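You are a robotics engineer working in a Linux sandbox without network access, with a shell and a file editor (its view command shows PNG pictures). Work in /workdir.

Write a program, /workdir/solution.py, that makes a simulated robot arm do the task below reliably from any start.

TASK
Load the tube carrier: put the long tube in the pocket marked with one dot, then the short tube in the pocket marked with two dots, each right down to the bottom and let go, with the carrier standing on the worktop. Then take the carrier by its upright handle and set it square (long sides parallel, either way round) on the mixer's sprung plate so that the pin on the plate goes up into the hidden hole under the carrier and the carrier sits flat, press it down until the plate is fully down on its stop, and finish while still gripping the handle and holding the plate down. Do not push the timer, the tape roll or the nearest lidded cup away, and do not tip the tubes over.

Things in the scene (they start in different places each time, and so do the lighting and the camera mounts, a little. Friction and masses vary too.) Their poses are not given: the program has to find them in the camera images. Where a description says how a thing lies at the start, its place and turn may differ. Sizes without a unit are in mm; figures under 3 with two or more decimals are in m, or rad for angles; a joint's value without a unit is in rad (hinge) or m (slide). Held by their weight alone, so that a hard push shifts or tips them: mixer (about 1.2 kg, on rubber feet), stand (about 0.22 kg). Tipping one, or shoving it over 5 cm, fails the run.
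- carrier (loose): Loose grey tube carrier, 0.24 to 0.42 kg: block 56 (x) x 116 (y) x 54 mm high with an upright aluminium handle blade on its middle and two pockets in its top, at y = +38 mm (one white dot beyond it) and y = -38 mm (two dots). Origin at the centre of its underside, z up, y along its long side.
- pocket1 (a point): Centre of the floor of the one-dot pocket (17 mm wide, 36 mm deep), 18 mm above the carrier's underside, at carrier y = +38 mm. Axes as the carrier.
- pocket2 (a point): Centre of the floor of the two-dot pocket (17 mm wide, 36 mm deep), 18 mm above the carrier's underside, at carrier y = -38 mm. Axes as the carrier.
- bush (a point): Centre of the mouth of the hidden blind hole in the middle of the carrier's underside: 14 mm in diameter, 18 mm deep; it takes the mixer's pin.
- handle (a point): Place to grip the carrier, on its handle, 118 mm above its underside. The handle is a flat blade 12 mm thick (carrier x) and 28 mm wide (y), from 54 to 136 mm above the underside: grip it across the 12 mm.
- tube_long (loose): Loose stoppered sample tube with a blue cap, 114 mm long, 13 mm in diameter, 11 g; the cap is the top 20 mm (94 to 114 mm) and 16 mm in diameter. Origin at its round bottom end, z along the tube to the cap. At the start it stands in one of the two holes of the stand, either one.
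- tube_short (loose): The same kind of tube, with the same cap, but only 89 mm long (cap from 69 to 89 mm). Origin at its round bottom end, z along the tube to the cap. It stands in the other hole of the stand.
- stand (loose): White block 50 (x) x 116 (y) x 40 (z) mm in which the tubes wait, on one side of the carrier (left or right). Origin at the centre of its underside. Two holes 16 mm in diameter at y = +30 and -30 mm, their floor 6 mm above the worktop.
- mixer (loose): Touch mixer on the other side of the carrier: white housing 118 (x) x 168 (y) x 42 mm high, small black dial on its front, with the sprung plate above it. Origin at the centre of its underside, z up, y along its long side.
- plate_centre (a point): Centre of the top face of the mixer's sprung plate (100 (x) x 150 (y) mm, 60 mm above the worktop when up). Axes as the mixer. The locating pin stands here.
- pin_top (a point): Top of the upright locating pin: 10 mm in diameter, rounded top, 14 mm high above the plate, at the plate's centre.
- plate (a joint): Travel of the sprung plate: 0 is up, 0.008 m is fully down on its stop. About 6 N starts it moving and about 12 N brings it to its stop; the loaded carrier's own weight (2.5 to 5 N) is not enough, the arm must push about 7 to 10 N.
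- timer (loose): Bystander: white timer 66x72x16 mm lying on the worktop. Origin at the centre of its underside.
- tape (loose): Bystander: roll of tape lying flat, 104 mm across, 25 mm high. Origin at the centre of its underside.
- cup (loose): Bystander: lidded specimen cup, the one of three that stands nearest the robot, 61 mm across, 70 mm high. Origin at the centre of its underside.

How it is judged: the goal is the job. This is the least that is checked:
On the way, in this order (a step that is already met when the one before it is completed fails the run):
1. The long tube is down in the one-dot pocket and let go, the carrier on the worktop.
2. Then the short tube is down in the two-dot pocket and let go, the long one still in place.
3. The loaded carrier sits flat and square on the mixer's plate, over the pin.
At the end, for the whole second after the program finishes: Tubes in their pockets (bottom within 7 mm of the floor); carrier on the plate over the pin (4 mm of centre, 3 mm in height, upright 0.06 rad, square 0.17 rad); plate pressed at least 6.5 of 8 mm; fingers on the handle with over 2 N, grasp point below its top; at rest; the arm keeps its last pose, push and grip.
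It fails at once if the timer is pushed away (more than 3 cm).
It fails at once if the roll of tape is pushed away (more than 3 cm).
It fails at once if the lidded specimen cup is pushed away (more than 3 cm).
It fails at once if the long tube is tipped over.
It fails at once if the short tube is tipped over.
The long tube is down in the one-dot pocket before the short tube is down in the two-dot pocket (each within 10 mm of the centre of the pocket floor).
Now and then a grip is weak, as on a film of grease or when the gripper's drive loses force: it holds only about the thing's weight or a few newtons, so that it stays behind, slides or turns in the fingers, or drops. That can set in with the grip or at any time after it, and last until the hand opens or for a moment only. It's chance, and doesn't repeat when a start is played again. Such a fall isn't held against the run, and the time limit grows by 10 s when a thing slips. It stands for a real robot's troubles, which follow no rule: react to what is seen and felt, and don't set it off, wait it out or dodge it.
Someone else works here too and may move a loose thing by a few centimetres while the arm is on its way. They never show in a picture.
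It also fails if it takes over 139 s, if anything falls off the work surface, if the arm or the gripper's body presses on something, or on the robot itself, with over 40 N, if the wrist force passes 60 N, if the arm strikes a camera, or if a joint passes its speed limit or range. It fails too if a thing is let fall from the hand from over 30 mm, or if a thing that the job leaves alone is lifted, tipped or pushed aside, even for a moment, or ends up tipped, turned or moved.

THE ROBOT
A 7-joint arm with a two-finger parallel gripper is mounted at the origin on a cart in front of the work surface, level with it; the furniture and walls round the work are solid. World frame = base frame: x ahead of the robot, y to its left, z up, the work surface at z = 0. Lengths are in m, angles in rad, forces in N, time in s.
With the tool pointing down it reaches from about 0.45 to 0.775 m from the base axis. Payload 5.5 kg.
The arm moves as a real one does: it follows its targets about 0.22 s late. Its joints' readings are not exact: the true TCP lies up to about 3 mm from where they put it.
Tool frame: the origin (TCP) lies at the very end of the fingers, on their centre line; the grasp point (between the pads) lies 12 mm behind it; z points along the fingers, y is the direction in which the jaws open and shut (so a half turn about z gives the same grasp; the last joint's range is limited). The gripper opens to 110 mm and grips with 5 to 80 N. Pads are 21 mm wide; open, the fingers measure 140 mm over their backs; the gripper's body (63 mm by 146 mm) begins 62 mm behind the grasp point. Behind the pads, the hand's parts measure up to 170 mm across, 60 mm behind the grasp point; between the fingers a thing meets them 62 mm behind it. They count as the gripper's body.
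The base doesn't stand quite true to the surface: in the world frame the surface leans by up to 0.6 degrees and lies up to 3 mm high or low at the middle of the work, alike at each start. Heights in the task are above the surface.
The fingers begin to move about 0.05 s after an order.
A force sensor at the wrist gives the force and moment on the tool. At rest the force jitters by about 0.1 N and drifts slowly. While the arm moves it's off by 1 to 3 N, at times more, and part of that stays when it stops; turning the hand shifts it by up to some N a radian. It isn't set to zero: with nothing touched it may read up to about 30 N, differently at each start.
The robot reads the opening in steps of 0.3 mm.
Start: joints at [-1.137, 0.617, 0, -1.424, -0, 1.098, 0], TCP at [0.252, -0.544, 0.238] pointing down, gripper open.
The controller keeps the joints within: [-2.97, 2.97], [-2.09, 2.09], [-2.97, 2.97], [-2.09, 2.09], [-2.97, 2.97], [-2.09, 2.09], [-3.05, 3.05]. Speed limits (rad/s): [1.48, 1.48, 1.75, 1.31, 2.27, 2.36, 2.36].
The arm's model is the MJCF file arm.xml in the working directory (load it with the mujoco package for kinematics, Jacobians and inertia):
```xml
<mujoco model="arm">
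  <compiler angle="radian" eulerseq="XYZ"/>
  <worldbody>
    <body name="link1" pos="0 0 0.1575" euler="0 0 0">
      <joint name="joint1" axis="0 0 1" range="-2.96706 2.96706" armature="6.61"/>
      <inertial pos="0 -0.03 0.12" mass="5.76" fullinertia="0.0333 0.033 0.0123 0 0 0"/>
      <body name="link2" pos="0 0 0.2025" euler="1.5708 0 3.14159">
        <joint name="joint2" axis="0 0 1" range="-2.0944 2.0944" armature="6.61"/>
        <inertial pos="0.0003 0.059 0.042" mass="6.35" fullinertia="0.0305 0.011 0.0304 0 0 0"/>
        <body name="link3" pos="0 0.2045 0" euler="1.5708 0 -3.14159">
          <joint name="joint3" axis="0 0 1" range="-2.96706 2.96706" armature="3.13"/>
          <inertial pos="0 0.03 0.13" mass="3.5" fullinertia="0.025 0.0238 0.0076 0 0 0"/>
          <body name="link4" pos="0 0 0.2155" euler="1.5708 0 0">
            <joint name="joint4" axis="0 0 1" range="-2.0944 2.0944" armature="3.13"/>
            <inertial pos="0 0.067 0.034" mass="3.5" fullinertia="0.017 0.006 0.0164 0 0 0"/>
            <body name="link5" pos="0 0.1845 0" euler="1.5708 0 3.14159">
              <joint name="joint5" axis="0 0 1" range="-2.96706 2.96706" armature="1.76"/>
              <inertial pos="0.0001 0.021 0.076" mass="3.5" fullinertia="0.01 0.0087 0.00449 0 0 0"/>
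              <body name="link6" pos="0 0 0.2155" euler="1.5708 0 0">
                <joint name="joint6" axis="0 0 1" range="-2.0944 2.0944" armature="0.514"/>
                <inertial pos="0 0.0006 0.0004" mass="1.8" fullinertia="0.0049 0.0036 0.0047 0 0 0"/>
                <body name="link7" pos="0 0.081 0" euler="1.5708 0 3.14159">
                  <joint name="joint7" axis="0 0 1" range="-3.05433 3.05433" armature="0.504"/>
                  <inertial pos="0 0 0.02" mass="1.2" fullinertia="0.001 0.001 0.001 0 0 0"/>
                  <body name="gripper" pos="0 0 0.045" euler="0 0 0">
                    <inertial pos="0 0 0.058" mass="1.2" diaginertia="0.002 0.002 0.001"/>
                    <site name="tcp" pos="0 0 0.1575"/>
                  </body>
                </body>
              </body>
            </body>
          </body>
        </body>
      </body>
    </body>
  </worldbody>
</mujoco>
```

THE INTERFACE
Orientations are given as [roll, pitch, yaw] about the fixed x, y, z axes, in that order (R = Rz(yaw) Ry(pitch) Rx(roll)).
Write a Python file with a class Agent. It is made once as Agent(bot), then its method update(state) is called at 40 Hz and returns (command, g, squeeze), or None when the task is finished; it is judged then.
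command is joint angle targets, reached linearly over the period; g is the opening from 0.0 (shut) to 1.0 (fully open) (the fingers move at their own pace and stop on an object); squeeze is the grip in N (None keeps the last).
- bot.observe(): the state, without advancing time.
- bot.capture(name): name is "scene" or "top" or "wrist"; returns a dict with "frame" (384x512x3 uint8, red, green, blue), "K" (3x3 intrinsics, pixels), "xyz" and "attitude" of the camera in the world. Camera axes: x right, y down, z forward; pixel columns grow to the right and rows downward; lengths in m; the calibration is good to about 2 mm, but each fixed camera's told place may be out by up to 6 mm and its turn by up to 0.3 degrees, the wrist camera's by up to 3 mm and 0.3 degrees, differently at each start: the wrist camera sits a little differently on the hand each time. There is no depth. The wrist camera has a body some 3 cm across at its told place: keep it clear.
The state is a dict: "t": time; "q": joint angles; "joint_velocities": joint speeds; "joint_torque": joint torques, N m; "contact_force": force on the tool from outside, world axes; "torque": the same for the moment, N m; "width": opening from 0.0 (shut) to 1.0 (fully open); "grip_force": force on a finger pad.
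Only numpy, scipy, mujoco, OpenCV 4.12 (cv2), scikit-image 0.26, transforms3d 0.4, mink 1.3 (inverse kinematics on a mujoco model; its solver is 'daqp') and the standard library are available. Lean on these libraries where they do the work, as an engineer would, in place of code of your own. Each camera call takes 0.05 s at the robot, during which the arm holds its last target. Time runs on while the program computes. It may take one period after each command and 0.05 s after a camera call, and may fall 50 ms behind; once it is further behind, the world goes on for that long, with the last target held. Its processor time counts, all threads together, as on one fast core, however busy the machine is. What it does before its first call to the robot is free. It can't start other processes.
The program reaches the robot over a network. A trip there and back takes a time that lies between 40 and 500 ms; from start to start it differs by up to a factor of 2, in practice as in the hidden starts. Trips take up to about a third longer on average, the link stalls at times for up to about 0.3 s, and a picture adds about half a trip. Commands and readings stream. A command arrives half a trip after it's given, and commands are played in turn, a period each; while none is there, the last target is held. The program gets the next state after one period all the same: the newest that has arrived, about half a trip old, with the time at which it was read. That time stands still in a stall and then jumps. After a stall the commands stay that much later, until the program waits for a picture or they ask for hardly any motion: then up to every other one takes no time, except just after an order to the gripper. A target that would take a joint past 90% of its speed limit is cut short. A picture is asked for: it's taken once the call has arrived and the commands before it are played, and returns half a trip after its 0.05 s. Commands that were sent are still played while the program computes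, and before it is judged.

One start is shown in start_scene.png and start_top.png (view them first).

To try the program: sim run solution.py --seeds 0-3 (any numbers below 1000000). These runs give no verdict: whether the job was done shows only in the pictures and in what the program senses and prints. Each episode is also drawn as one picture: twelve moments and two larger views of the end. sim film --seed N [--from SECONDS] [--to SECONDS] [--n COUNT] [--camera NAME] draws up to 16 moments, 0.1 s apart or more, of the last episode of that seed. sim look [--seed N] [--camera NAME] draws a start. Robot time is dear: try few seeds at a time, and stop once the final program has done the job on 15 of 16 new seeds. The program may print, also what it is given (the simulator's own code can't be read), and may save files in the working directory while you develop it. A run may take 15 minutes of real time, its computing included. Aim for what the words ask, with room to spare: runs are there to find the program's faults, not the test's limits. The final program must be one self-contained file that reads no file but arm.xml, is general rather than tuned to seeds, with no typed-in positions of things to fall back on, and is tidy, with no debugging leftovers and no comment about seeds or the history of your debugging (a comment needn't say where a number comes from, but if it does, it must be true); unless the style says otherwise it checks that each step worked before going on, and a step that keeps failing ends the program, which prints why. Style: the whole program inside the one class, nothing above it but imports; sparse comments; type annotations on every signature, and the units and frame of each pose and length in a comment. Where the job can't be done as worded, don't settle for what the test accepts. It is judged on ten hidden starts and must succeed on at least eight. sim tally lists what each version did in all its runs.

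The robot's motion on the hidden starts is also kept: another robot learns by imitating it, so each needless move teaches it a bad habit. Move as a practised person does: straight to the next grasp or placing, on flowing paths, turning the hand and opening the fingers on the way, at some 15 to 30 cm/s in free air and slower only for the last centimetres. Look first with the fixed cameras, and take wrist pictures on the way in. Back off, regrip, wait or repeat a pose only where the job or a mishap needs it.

View /workdir/start_scene.png

View /workdir/start_top.png

```bash
cd /workdir; ls -la; cat arm.xml | head -5; sim --help; sim run --help; sim look --help; sim film --help; nproc; python -V
```

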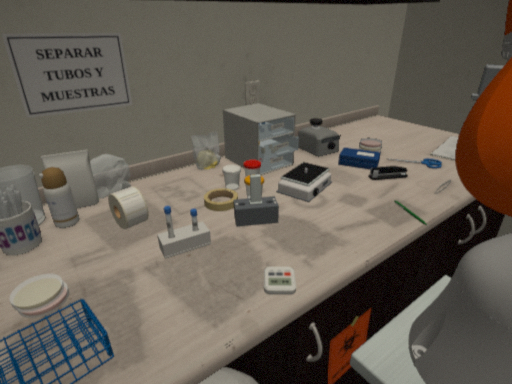

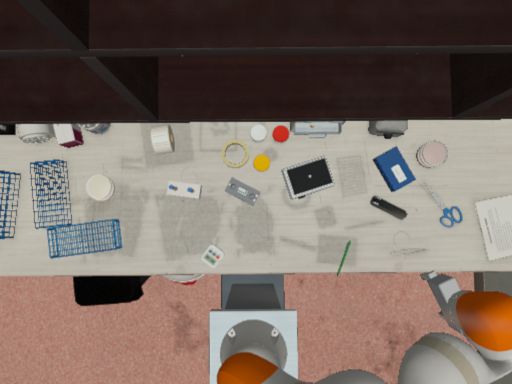

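```text
total 560
drwxr-xr-x  3 agent agent   4096 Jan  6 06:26 .
drwxr-xr-x 23 root  root    4096 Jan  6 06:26 ..
-rw-r--r--  1 agent agent   2241 Jan  1  1970 arm.xml
drwxr-xr-x  2 agent agent   4096 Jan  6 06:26 pics
-rw-r--r--  1 agent agent 309199 Jan  1  1970 start_scene.png
-rw-r--r--  1 agent agent 243129 Jan  1  1970 start_top.png
<mujoco model="arm">
  <compiler angle="radian" eulerseq="XYZ"/>
  <worldbody>
    <body name="link1" pos="0 0 0.1575" euler="0 0 0">
      <joint name="joint1" axis="0 0 1" range="-2.96706 2.96706" armature="6.61"/>
usage: sim [-h] {run,look,film,tally} ...

positional arguments:
  {run,look,film,tally}

options:
  -h, --help            show this help message and exit
usage: sim run [-h] [--seeds SEEDS] [--film] program

positional arguments:
  program

options:
  -h, --help     show this help message and exit
  --seeds SEEDS
  --film
usage: sim look [-h] [--seed SEED] [--camera CAMERA]

options:
  -h, --help       show this help message and exit
  --seed SEED
  --camera CAMERA
usage: sim film [-h] [--seed SEED] [--from START] [--to STOP] [--n N]
                [--camera CAMERA]

options:
  -h, --help       show this help message and exit
  --seed SEED
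  --from START
  --to STOP
  --n N
  --camera CAMERA
4
Python 3.13.15
```

```bash
cd /workdir; ls pics; for s in 0 1 2; do sim look --seed $s; done; sim look --seed 0 --camera wrist; sim look --seed 0 --camera top;  ls -la pics; sim tally
```

```text
picture: /workdir/pics/look_1.png
picture: /workdir/pics/look_2.png
picture: /workdir/pics/look_3.png
picture: /workdir/pics/look_4.png
picture: /workdir/pics/look_5.png
total 1396
drwxr-xr-x 2 agent agent   4096 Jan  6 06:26 .
drwxr-xr-x 3 agent agent   4096 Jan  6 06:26 ..
-rw-r--r-- 1 agent agent 303193 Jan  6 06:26 look_1.png
-rw-r--r-- 1 agent agent 311081 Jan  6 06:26 look_2.png
-rw-r--r-- 1 agent agent 308621 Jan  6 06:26 look_3.png
-rw-r--r-- 1 agent agent 246371 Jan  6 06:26 look_4.png
-rw-r--r-- 1 agent agent 239666 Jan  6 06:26 look_5.png
no runs yet
```

View /workdir/pics/look_1.png

View /workdir/pics/look_2.png

View /workdir/pics/look_4.png

View /workdir/pics/look_5.png

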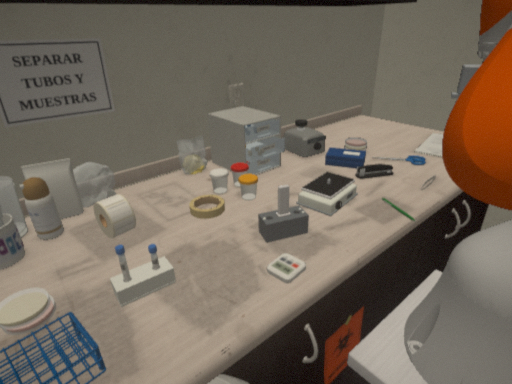

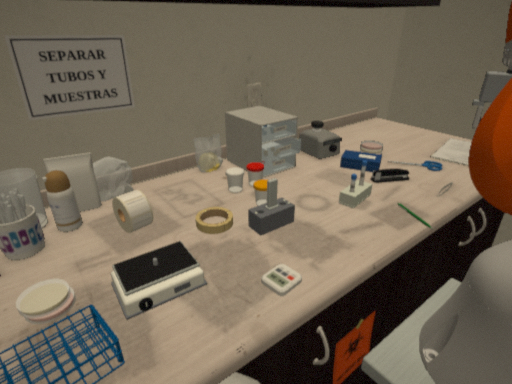

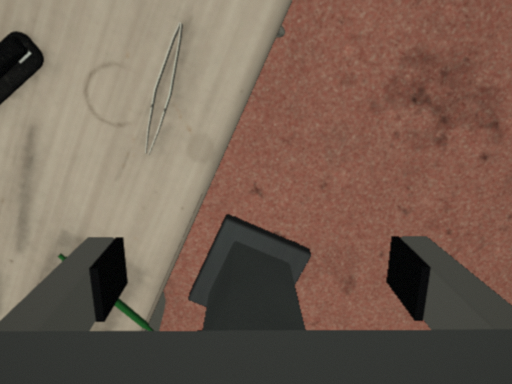

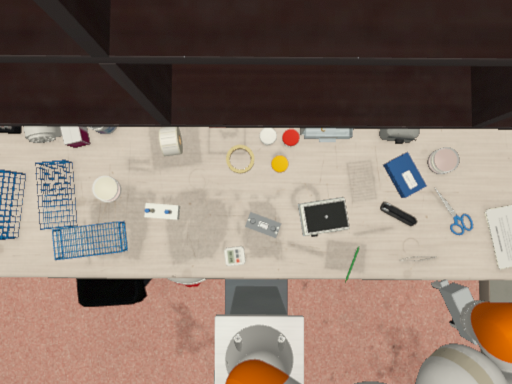

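```bash
cd /workdir; mkdir -p dev data; cat > dev/grab.py <<'E'
import numpy as np, pickle, time, os, glob
class Agent:
    def __init__(s, bot):
        s.bot=bot
    def update(s, st):
        d={'state':st}
        for n in ('top','scene','wrist'):
            d[n]=s.bot.capture(n)
            print(n, d[n]['K'], d[n]['xyz'], d[n]['attitude'], s.bot.observe()['t'])
        print(st)
        k=len(glob.glob('/workdir/data/start_*.pkl'))
        pickle.dump(d,open(f'/workdir/data/start_{k}.pkl','wb'))
        return None
E
time sim run dev/grab.py --seeds 0-1; ls data pics
```

```text
seed 0: ran (2.75 s)
  peaks (forces smoothed over 0.04 s; joint_speed as a share of its limit): {'wrist_N': 0.06, 'joint_speed': 0.0}
  printed:
    top [[386.75047808   0.         251.34701212]
     [  0.         386.75047808 192.78049214]
     [  0.           0.           1.        ]] [0.5223992  0.04281635 1.41019044] [-3.0895465  -0.00851901 -1.56811484] 0.35
    scene [[333.47112238   0.         257.63548256]
     [  0.         333.47112238 190.94991518]
     [  0.           0.           1.        ]] [-0.04821105  0.50668246  0.4953893 ] [-2.04076738  0.02082213 -2.27808102] 0.825
    wrist [[359.10188635   0.         245.68344077]
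     [  0.         359.10188635 186.60151572]
     [  0.           0.           1.        ]] [ 0.28292787 -0.60397708  0.37478691] [ 2.87422471e+00  1.41933553e-03 -2.70809933e+00] 1.3083
    {'t': 0.0, 'q': array([-1.13700120e+00,  6.17299535e-01,  2.27490773e-06, -1.42439910e+00,
           -7.88332231e-08,  1.09829553e+00,  2.23076840e-06]), 'joint_velocities': array([-1.60238524e-03, -7.63704186e-04, -1.37061528e-03, -2.53643256e-05,
            1.05509739e-03,  2.48535733e-03,  5.01153844e-04]), 'joint_torque': array([ 5.67535539e-02, -6.05692950e+01, -4.45954001e-01,  2.46372692e+01,
           -6.22867979e-01,  1.62767985e-02,  1.46852692e-02]), 'contact_force': array([ 2.51146051,  4.52087869, -7.55294211]), 'torque': array([ 0.16399517, -0.15793238, -0.04131242]), 'grip_force': 0.0, 'width': 0.9988235294117647}
seed 1: ran (3.78 s)
  peaks (forces smoothed over 0.04 s; joint_speed as a share of its limit): {'wrist_N': 0.06, 'joint_speed': 0.0}
  printed:
    top [[386.75047808   0.         251.34701212]
     [  0.         386.75047808 192.78049214]
     [  0.           0.           1.        ]] [0.52218429 0.03209428 1.40578204] [-3.1138563  -0.01306844 -1.59013376] 0.55
    scene [[333.47112238   0.         257.63548256]
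     [  0.         333.47112238 190.94991518]
     [  0.           0.           1.        ]] [-0.03204517  0.52508585  0.49796046] [-2.04270154e+00  8.69996899e-04 -2.23445728e+00] 1.375
    wrist [[359.10188635   0.         245.68344077]
     [  0.         359.10188635 186.60151572]
     [  0.           0.           1.        ]] [ 0.28292882 -0.60397662  0.37478427] [ 2.87422386e+00  1.41928053e-03 -2.70809916e+00] 2.225
    {'t': 0.0, 'q': array([-1.13699973e+00,  6.17300883e-01,  2.23589245e-07, -1.42440056e+00,
            3.36681544e-07,  1.09829942e+00, -6.76598021e-07]), 'joint_velocities': array([-1.33877200e-03, -9.42209398e-05,  2.06873144e-03,  1.53415868e-03,
            1.28138477e-03,  1.11699881e-03,  1.01762023e-03]), 'joint_torque': array([ 5.88875419e-02, -6.05534161e+01, -4.38320437e-01,  2.46561713e+01,
           -6.08723259e-01,  2.23754075e-02,  1.44366484e-02]), 'contact_force': array([ 0.58865255, -4.52816521, -1.95351767]), 'torque': array([-0.05310198, -0.01315835,  0.00227222]), 'grip_force': 0.0, 'width': 0.9988235294117647}
2 run
data:
start_0.pkl
start_1.pkl

pics:
look_1.png
look_2.png
look_3.png
look_4.png
look_5.png

real	0m4.661s
user	0m0.035s
sys	0m0.005s
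```

```bash
cd /workdir; sed -i "s/^ *print(n.*$//; s/^ *print(st)//; s/('top','scene','wrist')/('top','scene')/" dev/grab.py; sim run dev/grab.py --seeds 2-13 | tail -3; cat > dev/view.py <<'E'
import pickle, cv2, numpy as np
T=[];S=[]
for k in range(14):
    d=pickle.load(open(f'data/start_{k}.pkl','rb'))
    t=d['top']['frame'][110:290,120:380]; T.append(cv2.resize(t,None,fx=2,fy=2,interpolation=cv2.INTER_CUBIC))
    t=d['scene']['frame'][130:330,80:400]; S.append(cv2.resize(t,None,fx=2,fy=2,interpolation=cv2.INTER_CUBIC))
def grid(L,n):
    L=L+[L[0]*0]*(-len(L)%n)
    return np.vstack([np.hstack(L[i:i+n]) for i in range(0,len(L),n)])[...,::-1]
cv2.imwrite('pics/T.png',grid(T[:12],3));cv2.imwrite('pics/S.png',grid(S[:12],3))
E
python dev/view.py
```

View /workdir/pics/T.png

View /workdir/pics/S.png

```text
seed 13: ran (2.56 s)
  peaks (forces smoothed over 0.04 s; joint_speed as a share of its limit): {'wrist_N': 0.06, 'joint_speed': 0.0}
12 run
```

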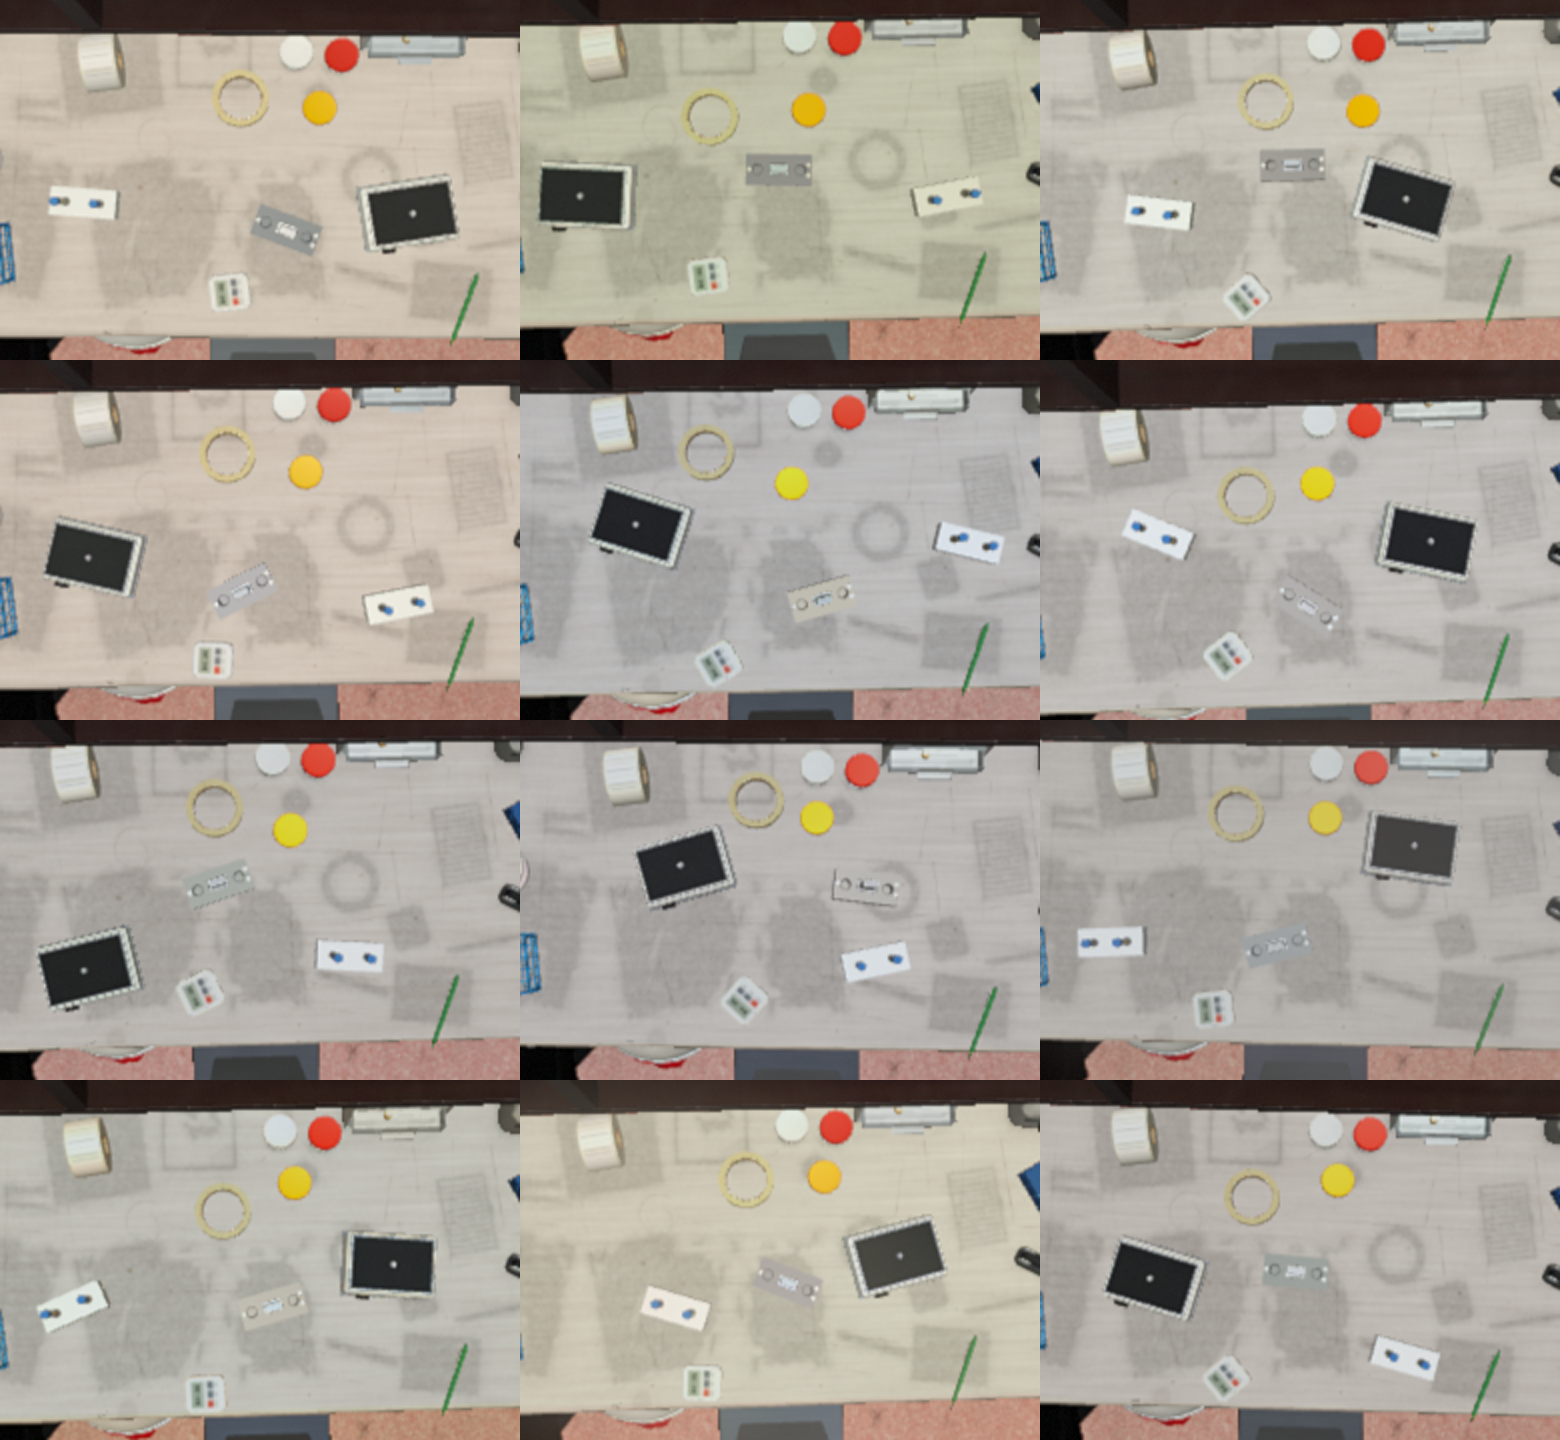

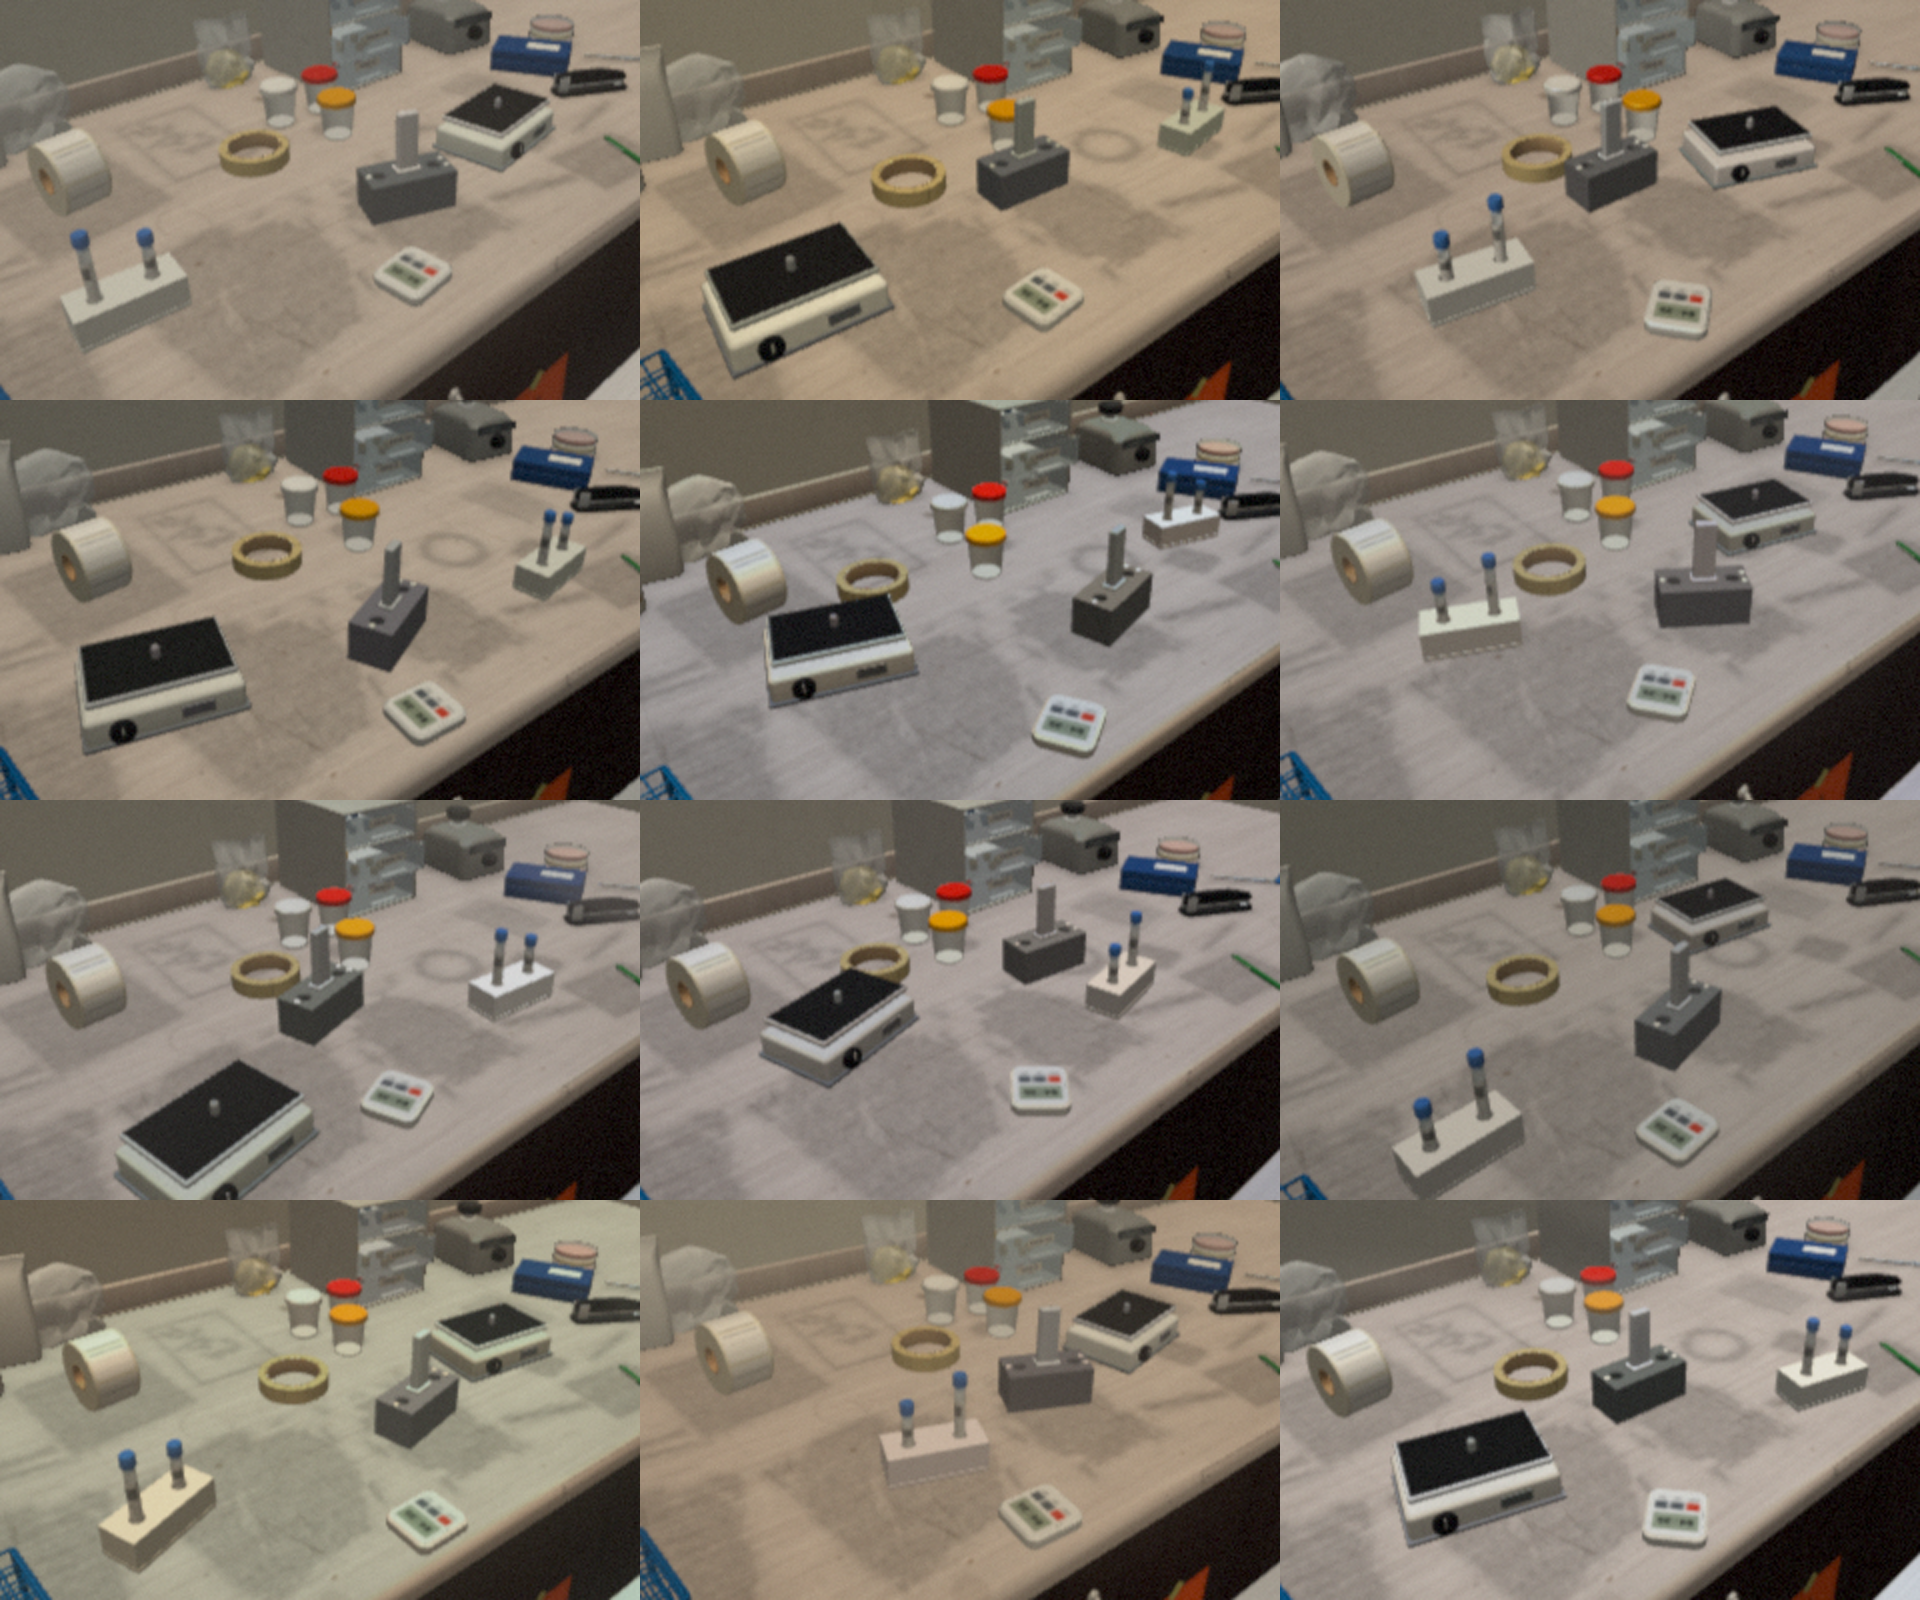

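```bash
cd /workdir; cat > dev/geo.py <<'E'
import pickle, cv2, numpy as np, mujoco
from scipy.spatial.transform import Rotation as Ro
def cam(c): return c['K'],Ro.from_euler('xyz',c['attitude']).as_matrix(),np.array(c['xyz'])
def back(c,u,v,z):
    K,R,p=cam(c); r=R@np.linalg.solve(K,[u,v,1]); return p+r*(z-p[2])/r[2]
def ortho(c,z,x0=.35,x1=.85,y0=-.5,y1=.5,s=.002):
    K,R,p=cam(c); X,Y=np.meshgrid(np.arange(x1,x0,-s),np.arange(y1,y0,-s),indexing='ij')
    P=(np.dstack([X,Y,X*0+z])-p)@R@K.T
    return cv2.remap(c['frame'],(P[...,0]/P[...,2]).astype('f4'),(P[...,1]/P[...,2]).astype('f4'),cv2.INTER_CUBIC)
if __name__=='__main__':
    m=mujoco.MjModel.from_xml_path('arm.xml');dd=mujoco.MjData(m)
    for k in range(2):
        d=pickle.load(open(f'data/start_{k}.pkl','rb'))
        dd.qpos[:]=d['state']['q'];mujoco.mj_kinematics(m,dd)
        Rt=dd.site_xmat[0].reshape(3,3);pt=dd.site_xpos[0]
        K,R,p=cam(d['wrist']);print(Rt.round(3),Rt.T@(p-pt),(Rt.T@R).round(4))
        t=d['top']; row=np.argmax(t['frame'][100:,200].mean(1)>100)+100
        for z in (0,.5,.55,.6,.65): print(z,back(t,200,row,z))
        K,R,p=cam(d['scene'])
        for u in (100,250,380):
            col=d['scene']['frame'][:30,u].mean(1); print(u,col[:12].round())
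    d=pickle.load(open(f'data/start_0.pkl','rb'))
    cv2.imwrite('pics/o.png',cv2.resize(np.vstack([ortho(d['top'],.054),ortho(d['scene'],.054),ortho(d['scene'],0,x0=.35,x1=1.1)]),None,fx=2,fy=2)[...,::-1])
    cv2.imwrite('pics/w.png',cv2.resize(d['wrist']['frame'],None,fx=2,fy=2)[...,::-1])
E
python dev/geo.py
```

View /workdir/pics/o.png

```text
[[-0.42   0.907  0.001]
 [ 0.907  0.42  -0.001]
 [-0.002  0.    -1.   ]] [-0.06714707  0.00286    -0.13717086] [[ 3.000e-04  9.640e-01  2.657e-01]
 [-1.000e+00 -1.000e-04  1.400e-03]
 [ 1.400e-03 -2.657e-01  9.640e-01]]
0 [0.83768882 0.22060058 0.        ]
0.5 [0.72589909 0.15756504 0.5       ]
0.55 [0.71472012 0.15126149 0.55      ]
0.6 [0.70354114 0.14495793 0.6       ]
0.65 [0.69236217 0.13865438 0.65      ]
100 [19. 16. 18. 35. 69. 86. 88. 87. 88. 85. 88. 87.]
250 [21. 15. 20. 13. 23. 54. 81. 91. 92. 92. 92. 91.]
380 [12. 11. 14. 20. 63. 86. 83. 89. 87. 87. 91. 91.]
[[-0.42   0.907  0.001]
 [ 0.907  0.42  -0.001]
 [-0.002  0.    -1.   ]] [-0.06714809  0.00286093 -0.13717   ] [[ 3.000e-04  9.640e-01  2.657e-01]
 [-1.000e+00 -1.000e-04  1.400e-03]
 [ 1.400e-03 -2.657e-01  9.640e-01]]
0 [0.82269334 0.19531044 0.        ]
0.5 [0.71581011 0.13725871 0.5       ]
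0.55 [0.70512179 0.13145353 0.55      ]
0.6 [0.69443346 0.12564836 0.6       ]
0.65 [0.68374514 0.11984319 0.65      ]
100 [57. 85. 95. 91. 93. 93. 95. 95. 95. 95. 92. 94.]
250 [10.  7.  1. 16. 42. 79. 98. 99. 97. 95. 97. 99.]
380 [17. 15. 28. 12. 16. 15. 23. 51. 84. 96. 93. 98.]
```

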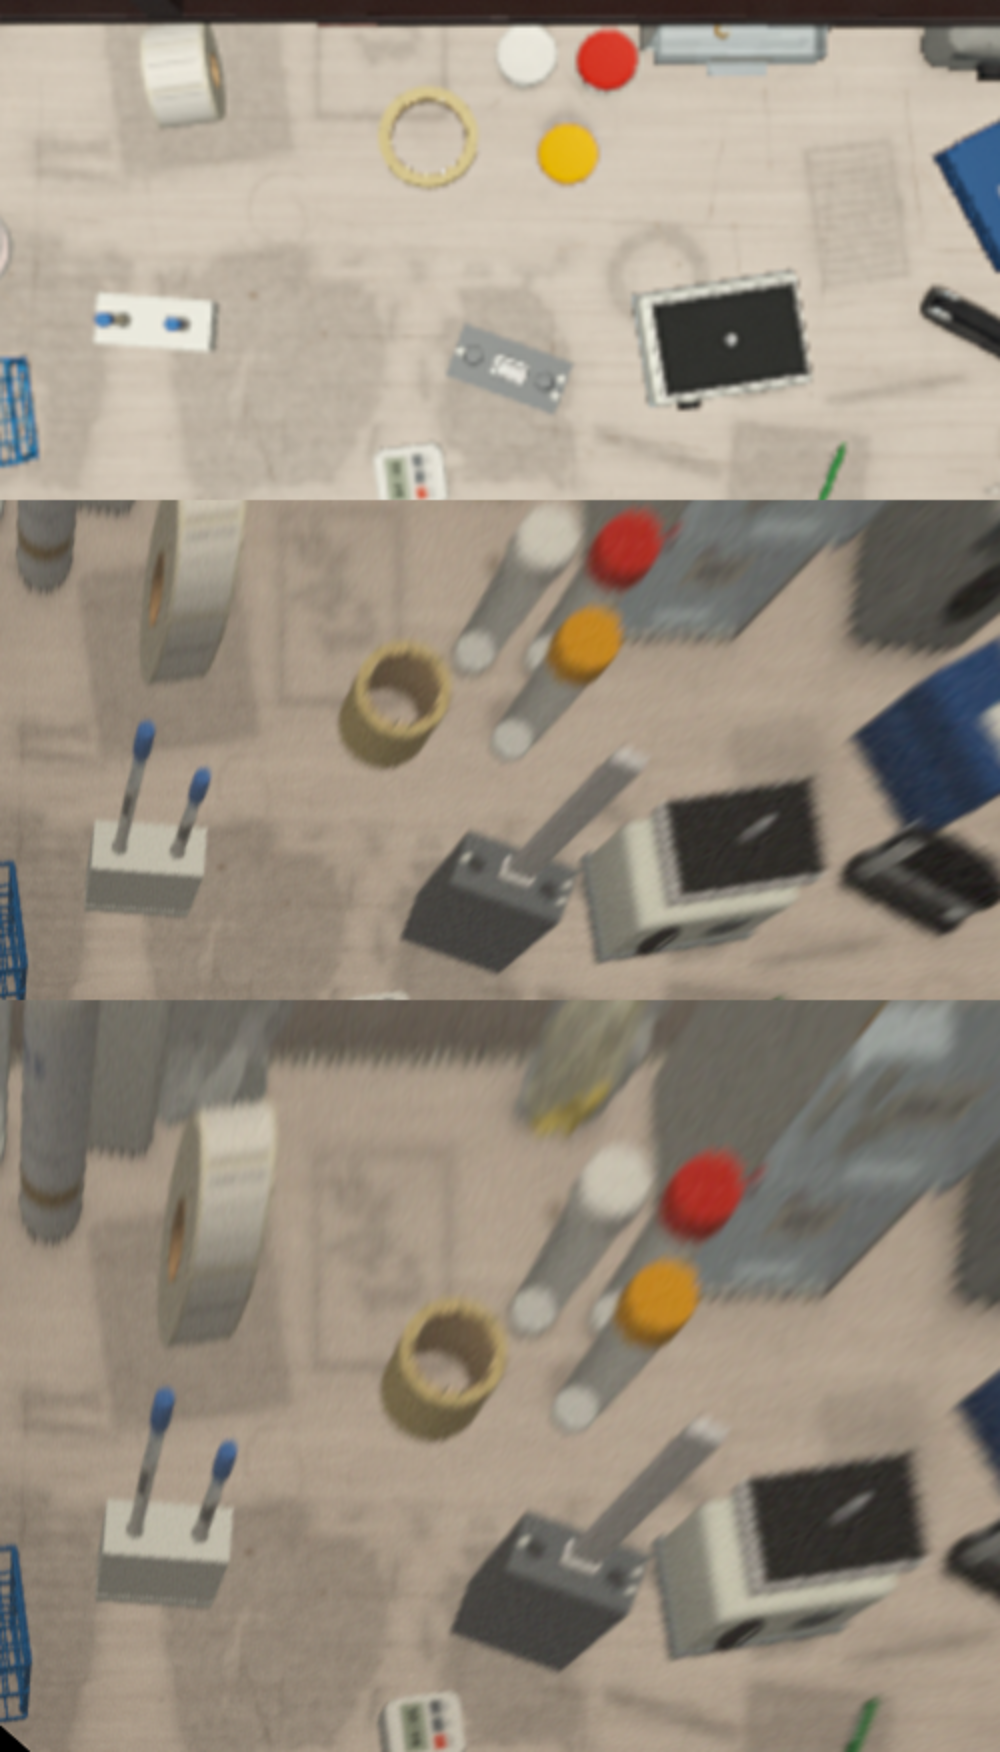

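```bash
cd /workdir; cat > dev/g2.py <<'E'
from geo import *
for k in range(14):
    d=pickle.load(open(f'data/start_{k}.pkl','rb'))
    K,R,p=cam(d['scene']); o=[]
    for u in (100,250,350):
        col=d['scene']['frame'][:40,u].mean(1); v=np.argmax(col>50)
        if v>0:
            r=R@np.linalg.solve(K,[u,v,1]); o.append((p+r*(1.07-p[0])/r[0]).round(3))
    t=d['top']; row=np.argmax(t['frame'][100:,260].mean(1)>100)+100
    print(o, back(t,260,row-.5,.55).round(3))
E
python dev/g2.py; python -c "
import cv2;a=cv2.imread('start_top.png');a=(255*(a/255.)**.5).astype('u1');b=cv2.imread('start_scene.png');b=(255*(b/255.)**.5).astype('u1');cv2.imwrite('pics/o.png',cv2.resize(cv2.hconcat([a,b]),None,fx=1.8,fy=1.8))"
```

View /workdir/pics/o.png

```text
[array([1.07 , 0.14 , 0.549]), array([ 1.07 , -0.413,  0.552]), array([ 1.07 , -1.043,  0.554])] [0.714 0.017 0.55 ]
[array([ 1.07 , -0.302,  0.549]), array([ 1.07 , -0.869,  0.553])] [ 0.706 -0.002  0.55 ]
[array([ 1.07 , -0.36 ,  0.547]), array([ 1.07 , -0.955,  0.548])] [ 0.715 -0.004  0.55 ]
[array([ 1.07 , -0.302,  0.559]), array([ 1.07 , -0.867,  0.564])] [ 0.711 -0.001  0.55 ]
[array([1.07 , 0.226, 0.551]), array([ 1.07 , -0.307,  0.555]), array([ 1.07 , -0.895,  0.563])] [ 0.71  -0.002  0.55 ]
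[array([ 1.07 , -0.338,  0.556]), array([ 1.07 , -0.93 ,  0.559])] [ 0.705 -0.005  0.55 ]
[array([1.07 , 0.194, 0.548]), array([ 1.07 , -0.351,  0.551]), array([ 1.07 , -0.96 ,  0.554])] [ 0.708 -0.01   0.55 ]
[array([1.07 , 0.156, 0.551]), array([ 1.07 , -0.415,  0.555]), array([ 1.07 , -1.088,  0.559])] [0.716 0.013 0.55 ]
[array([1.07 , 0.195, 0.556]), array([ 1.07 , -0.344,  0.557]), array([ 1.07 , -0.95 ,  0.563])] [ 0.709 -0.005  0.55 ]
[array([1.07 , 0.228, 0.554]), array([ 1.07 , -0.302,  0.56 ]), array([ 1.07 , -0.882,  0.564])] [ 0.711 -0.007  0.55 ]
[array([ 1.07 , -0.301,  0.558]), array([ 1.07 , -0.879,  0.558])] [ 0.709 -0.016  0.55 ]
[array([1.07 , 0.15 , 0.552]), array([ 1.07 , -0.398,  0.559]), array([ 1.07 , -1.03 ,  0.562])] [0.71 0.   0.55]
[array([ 1.07 , -0.374,  0.556]), array([ 1.07 , -0.995,  0.561])] [0.717 0.001 0.55 ]
[array([ 1.07 , -0.298,  0.553]), array([ 1.07 , -0.87 ,  0.558])] [0.704 0.006 0.55 ]
```

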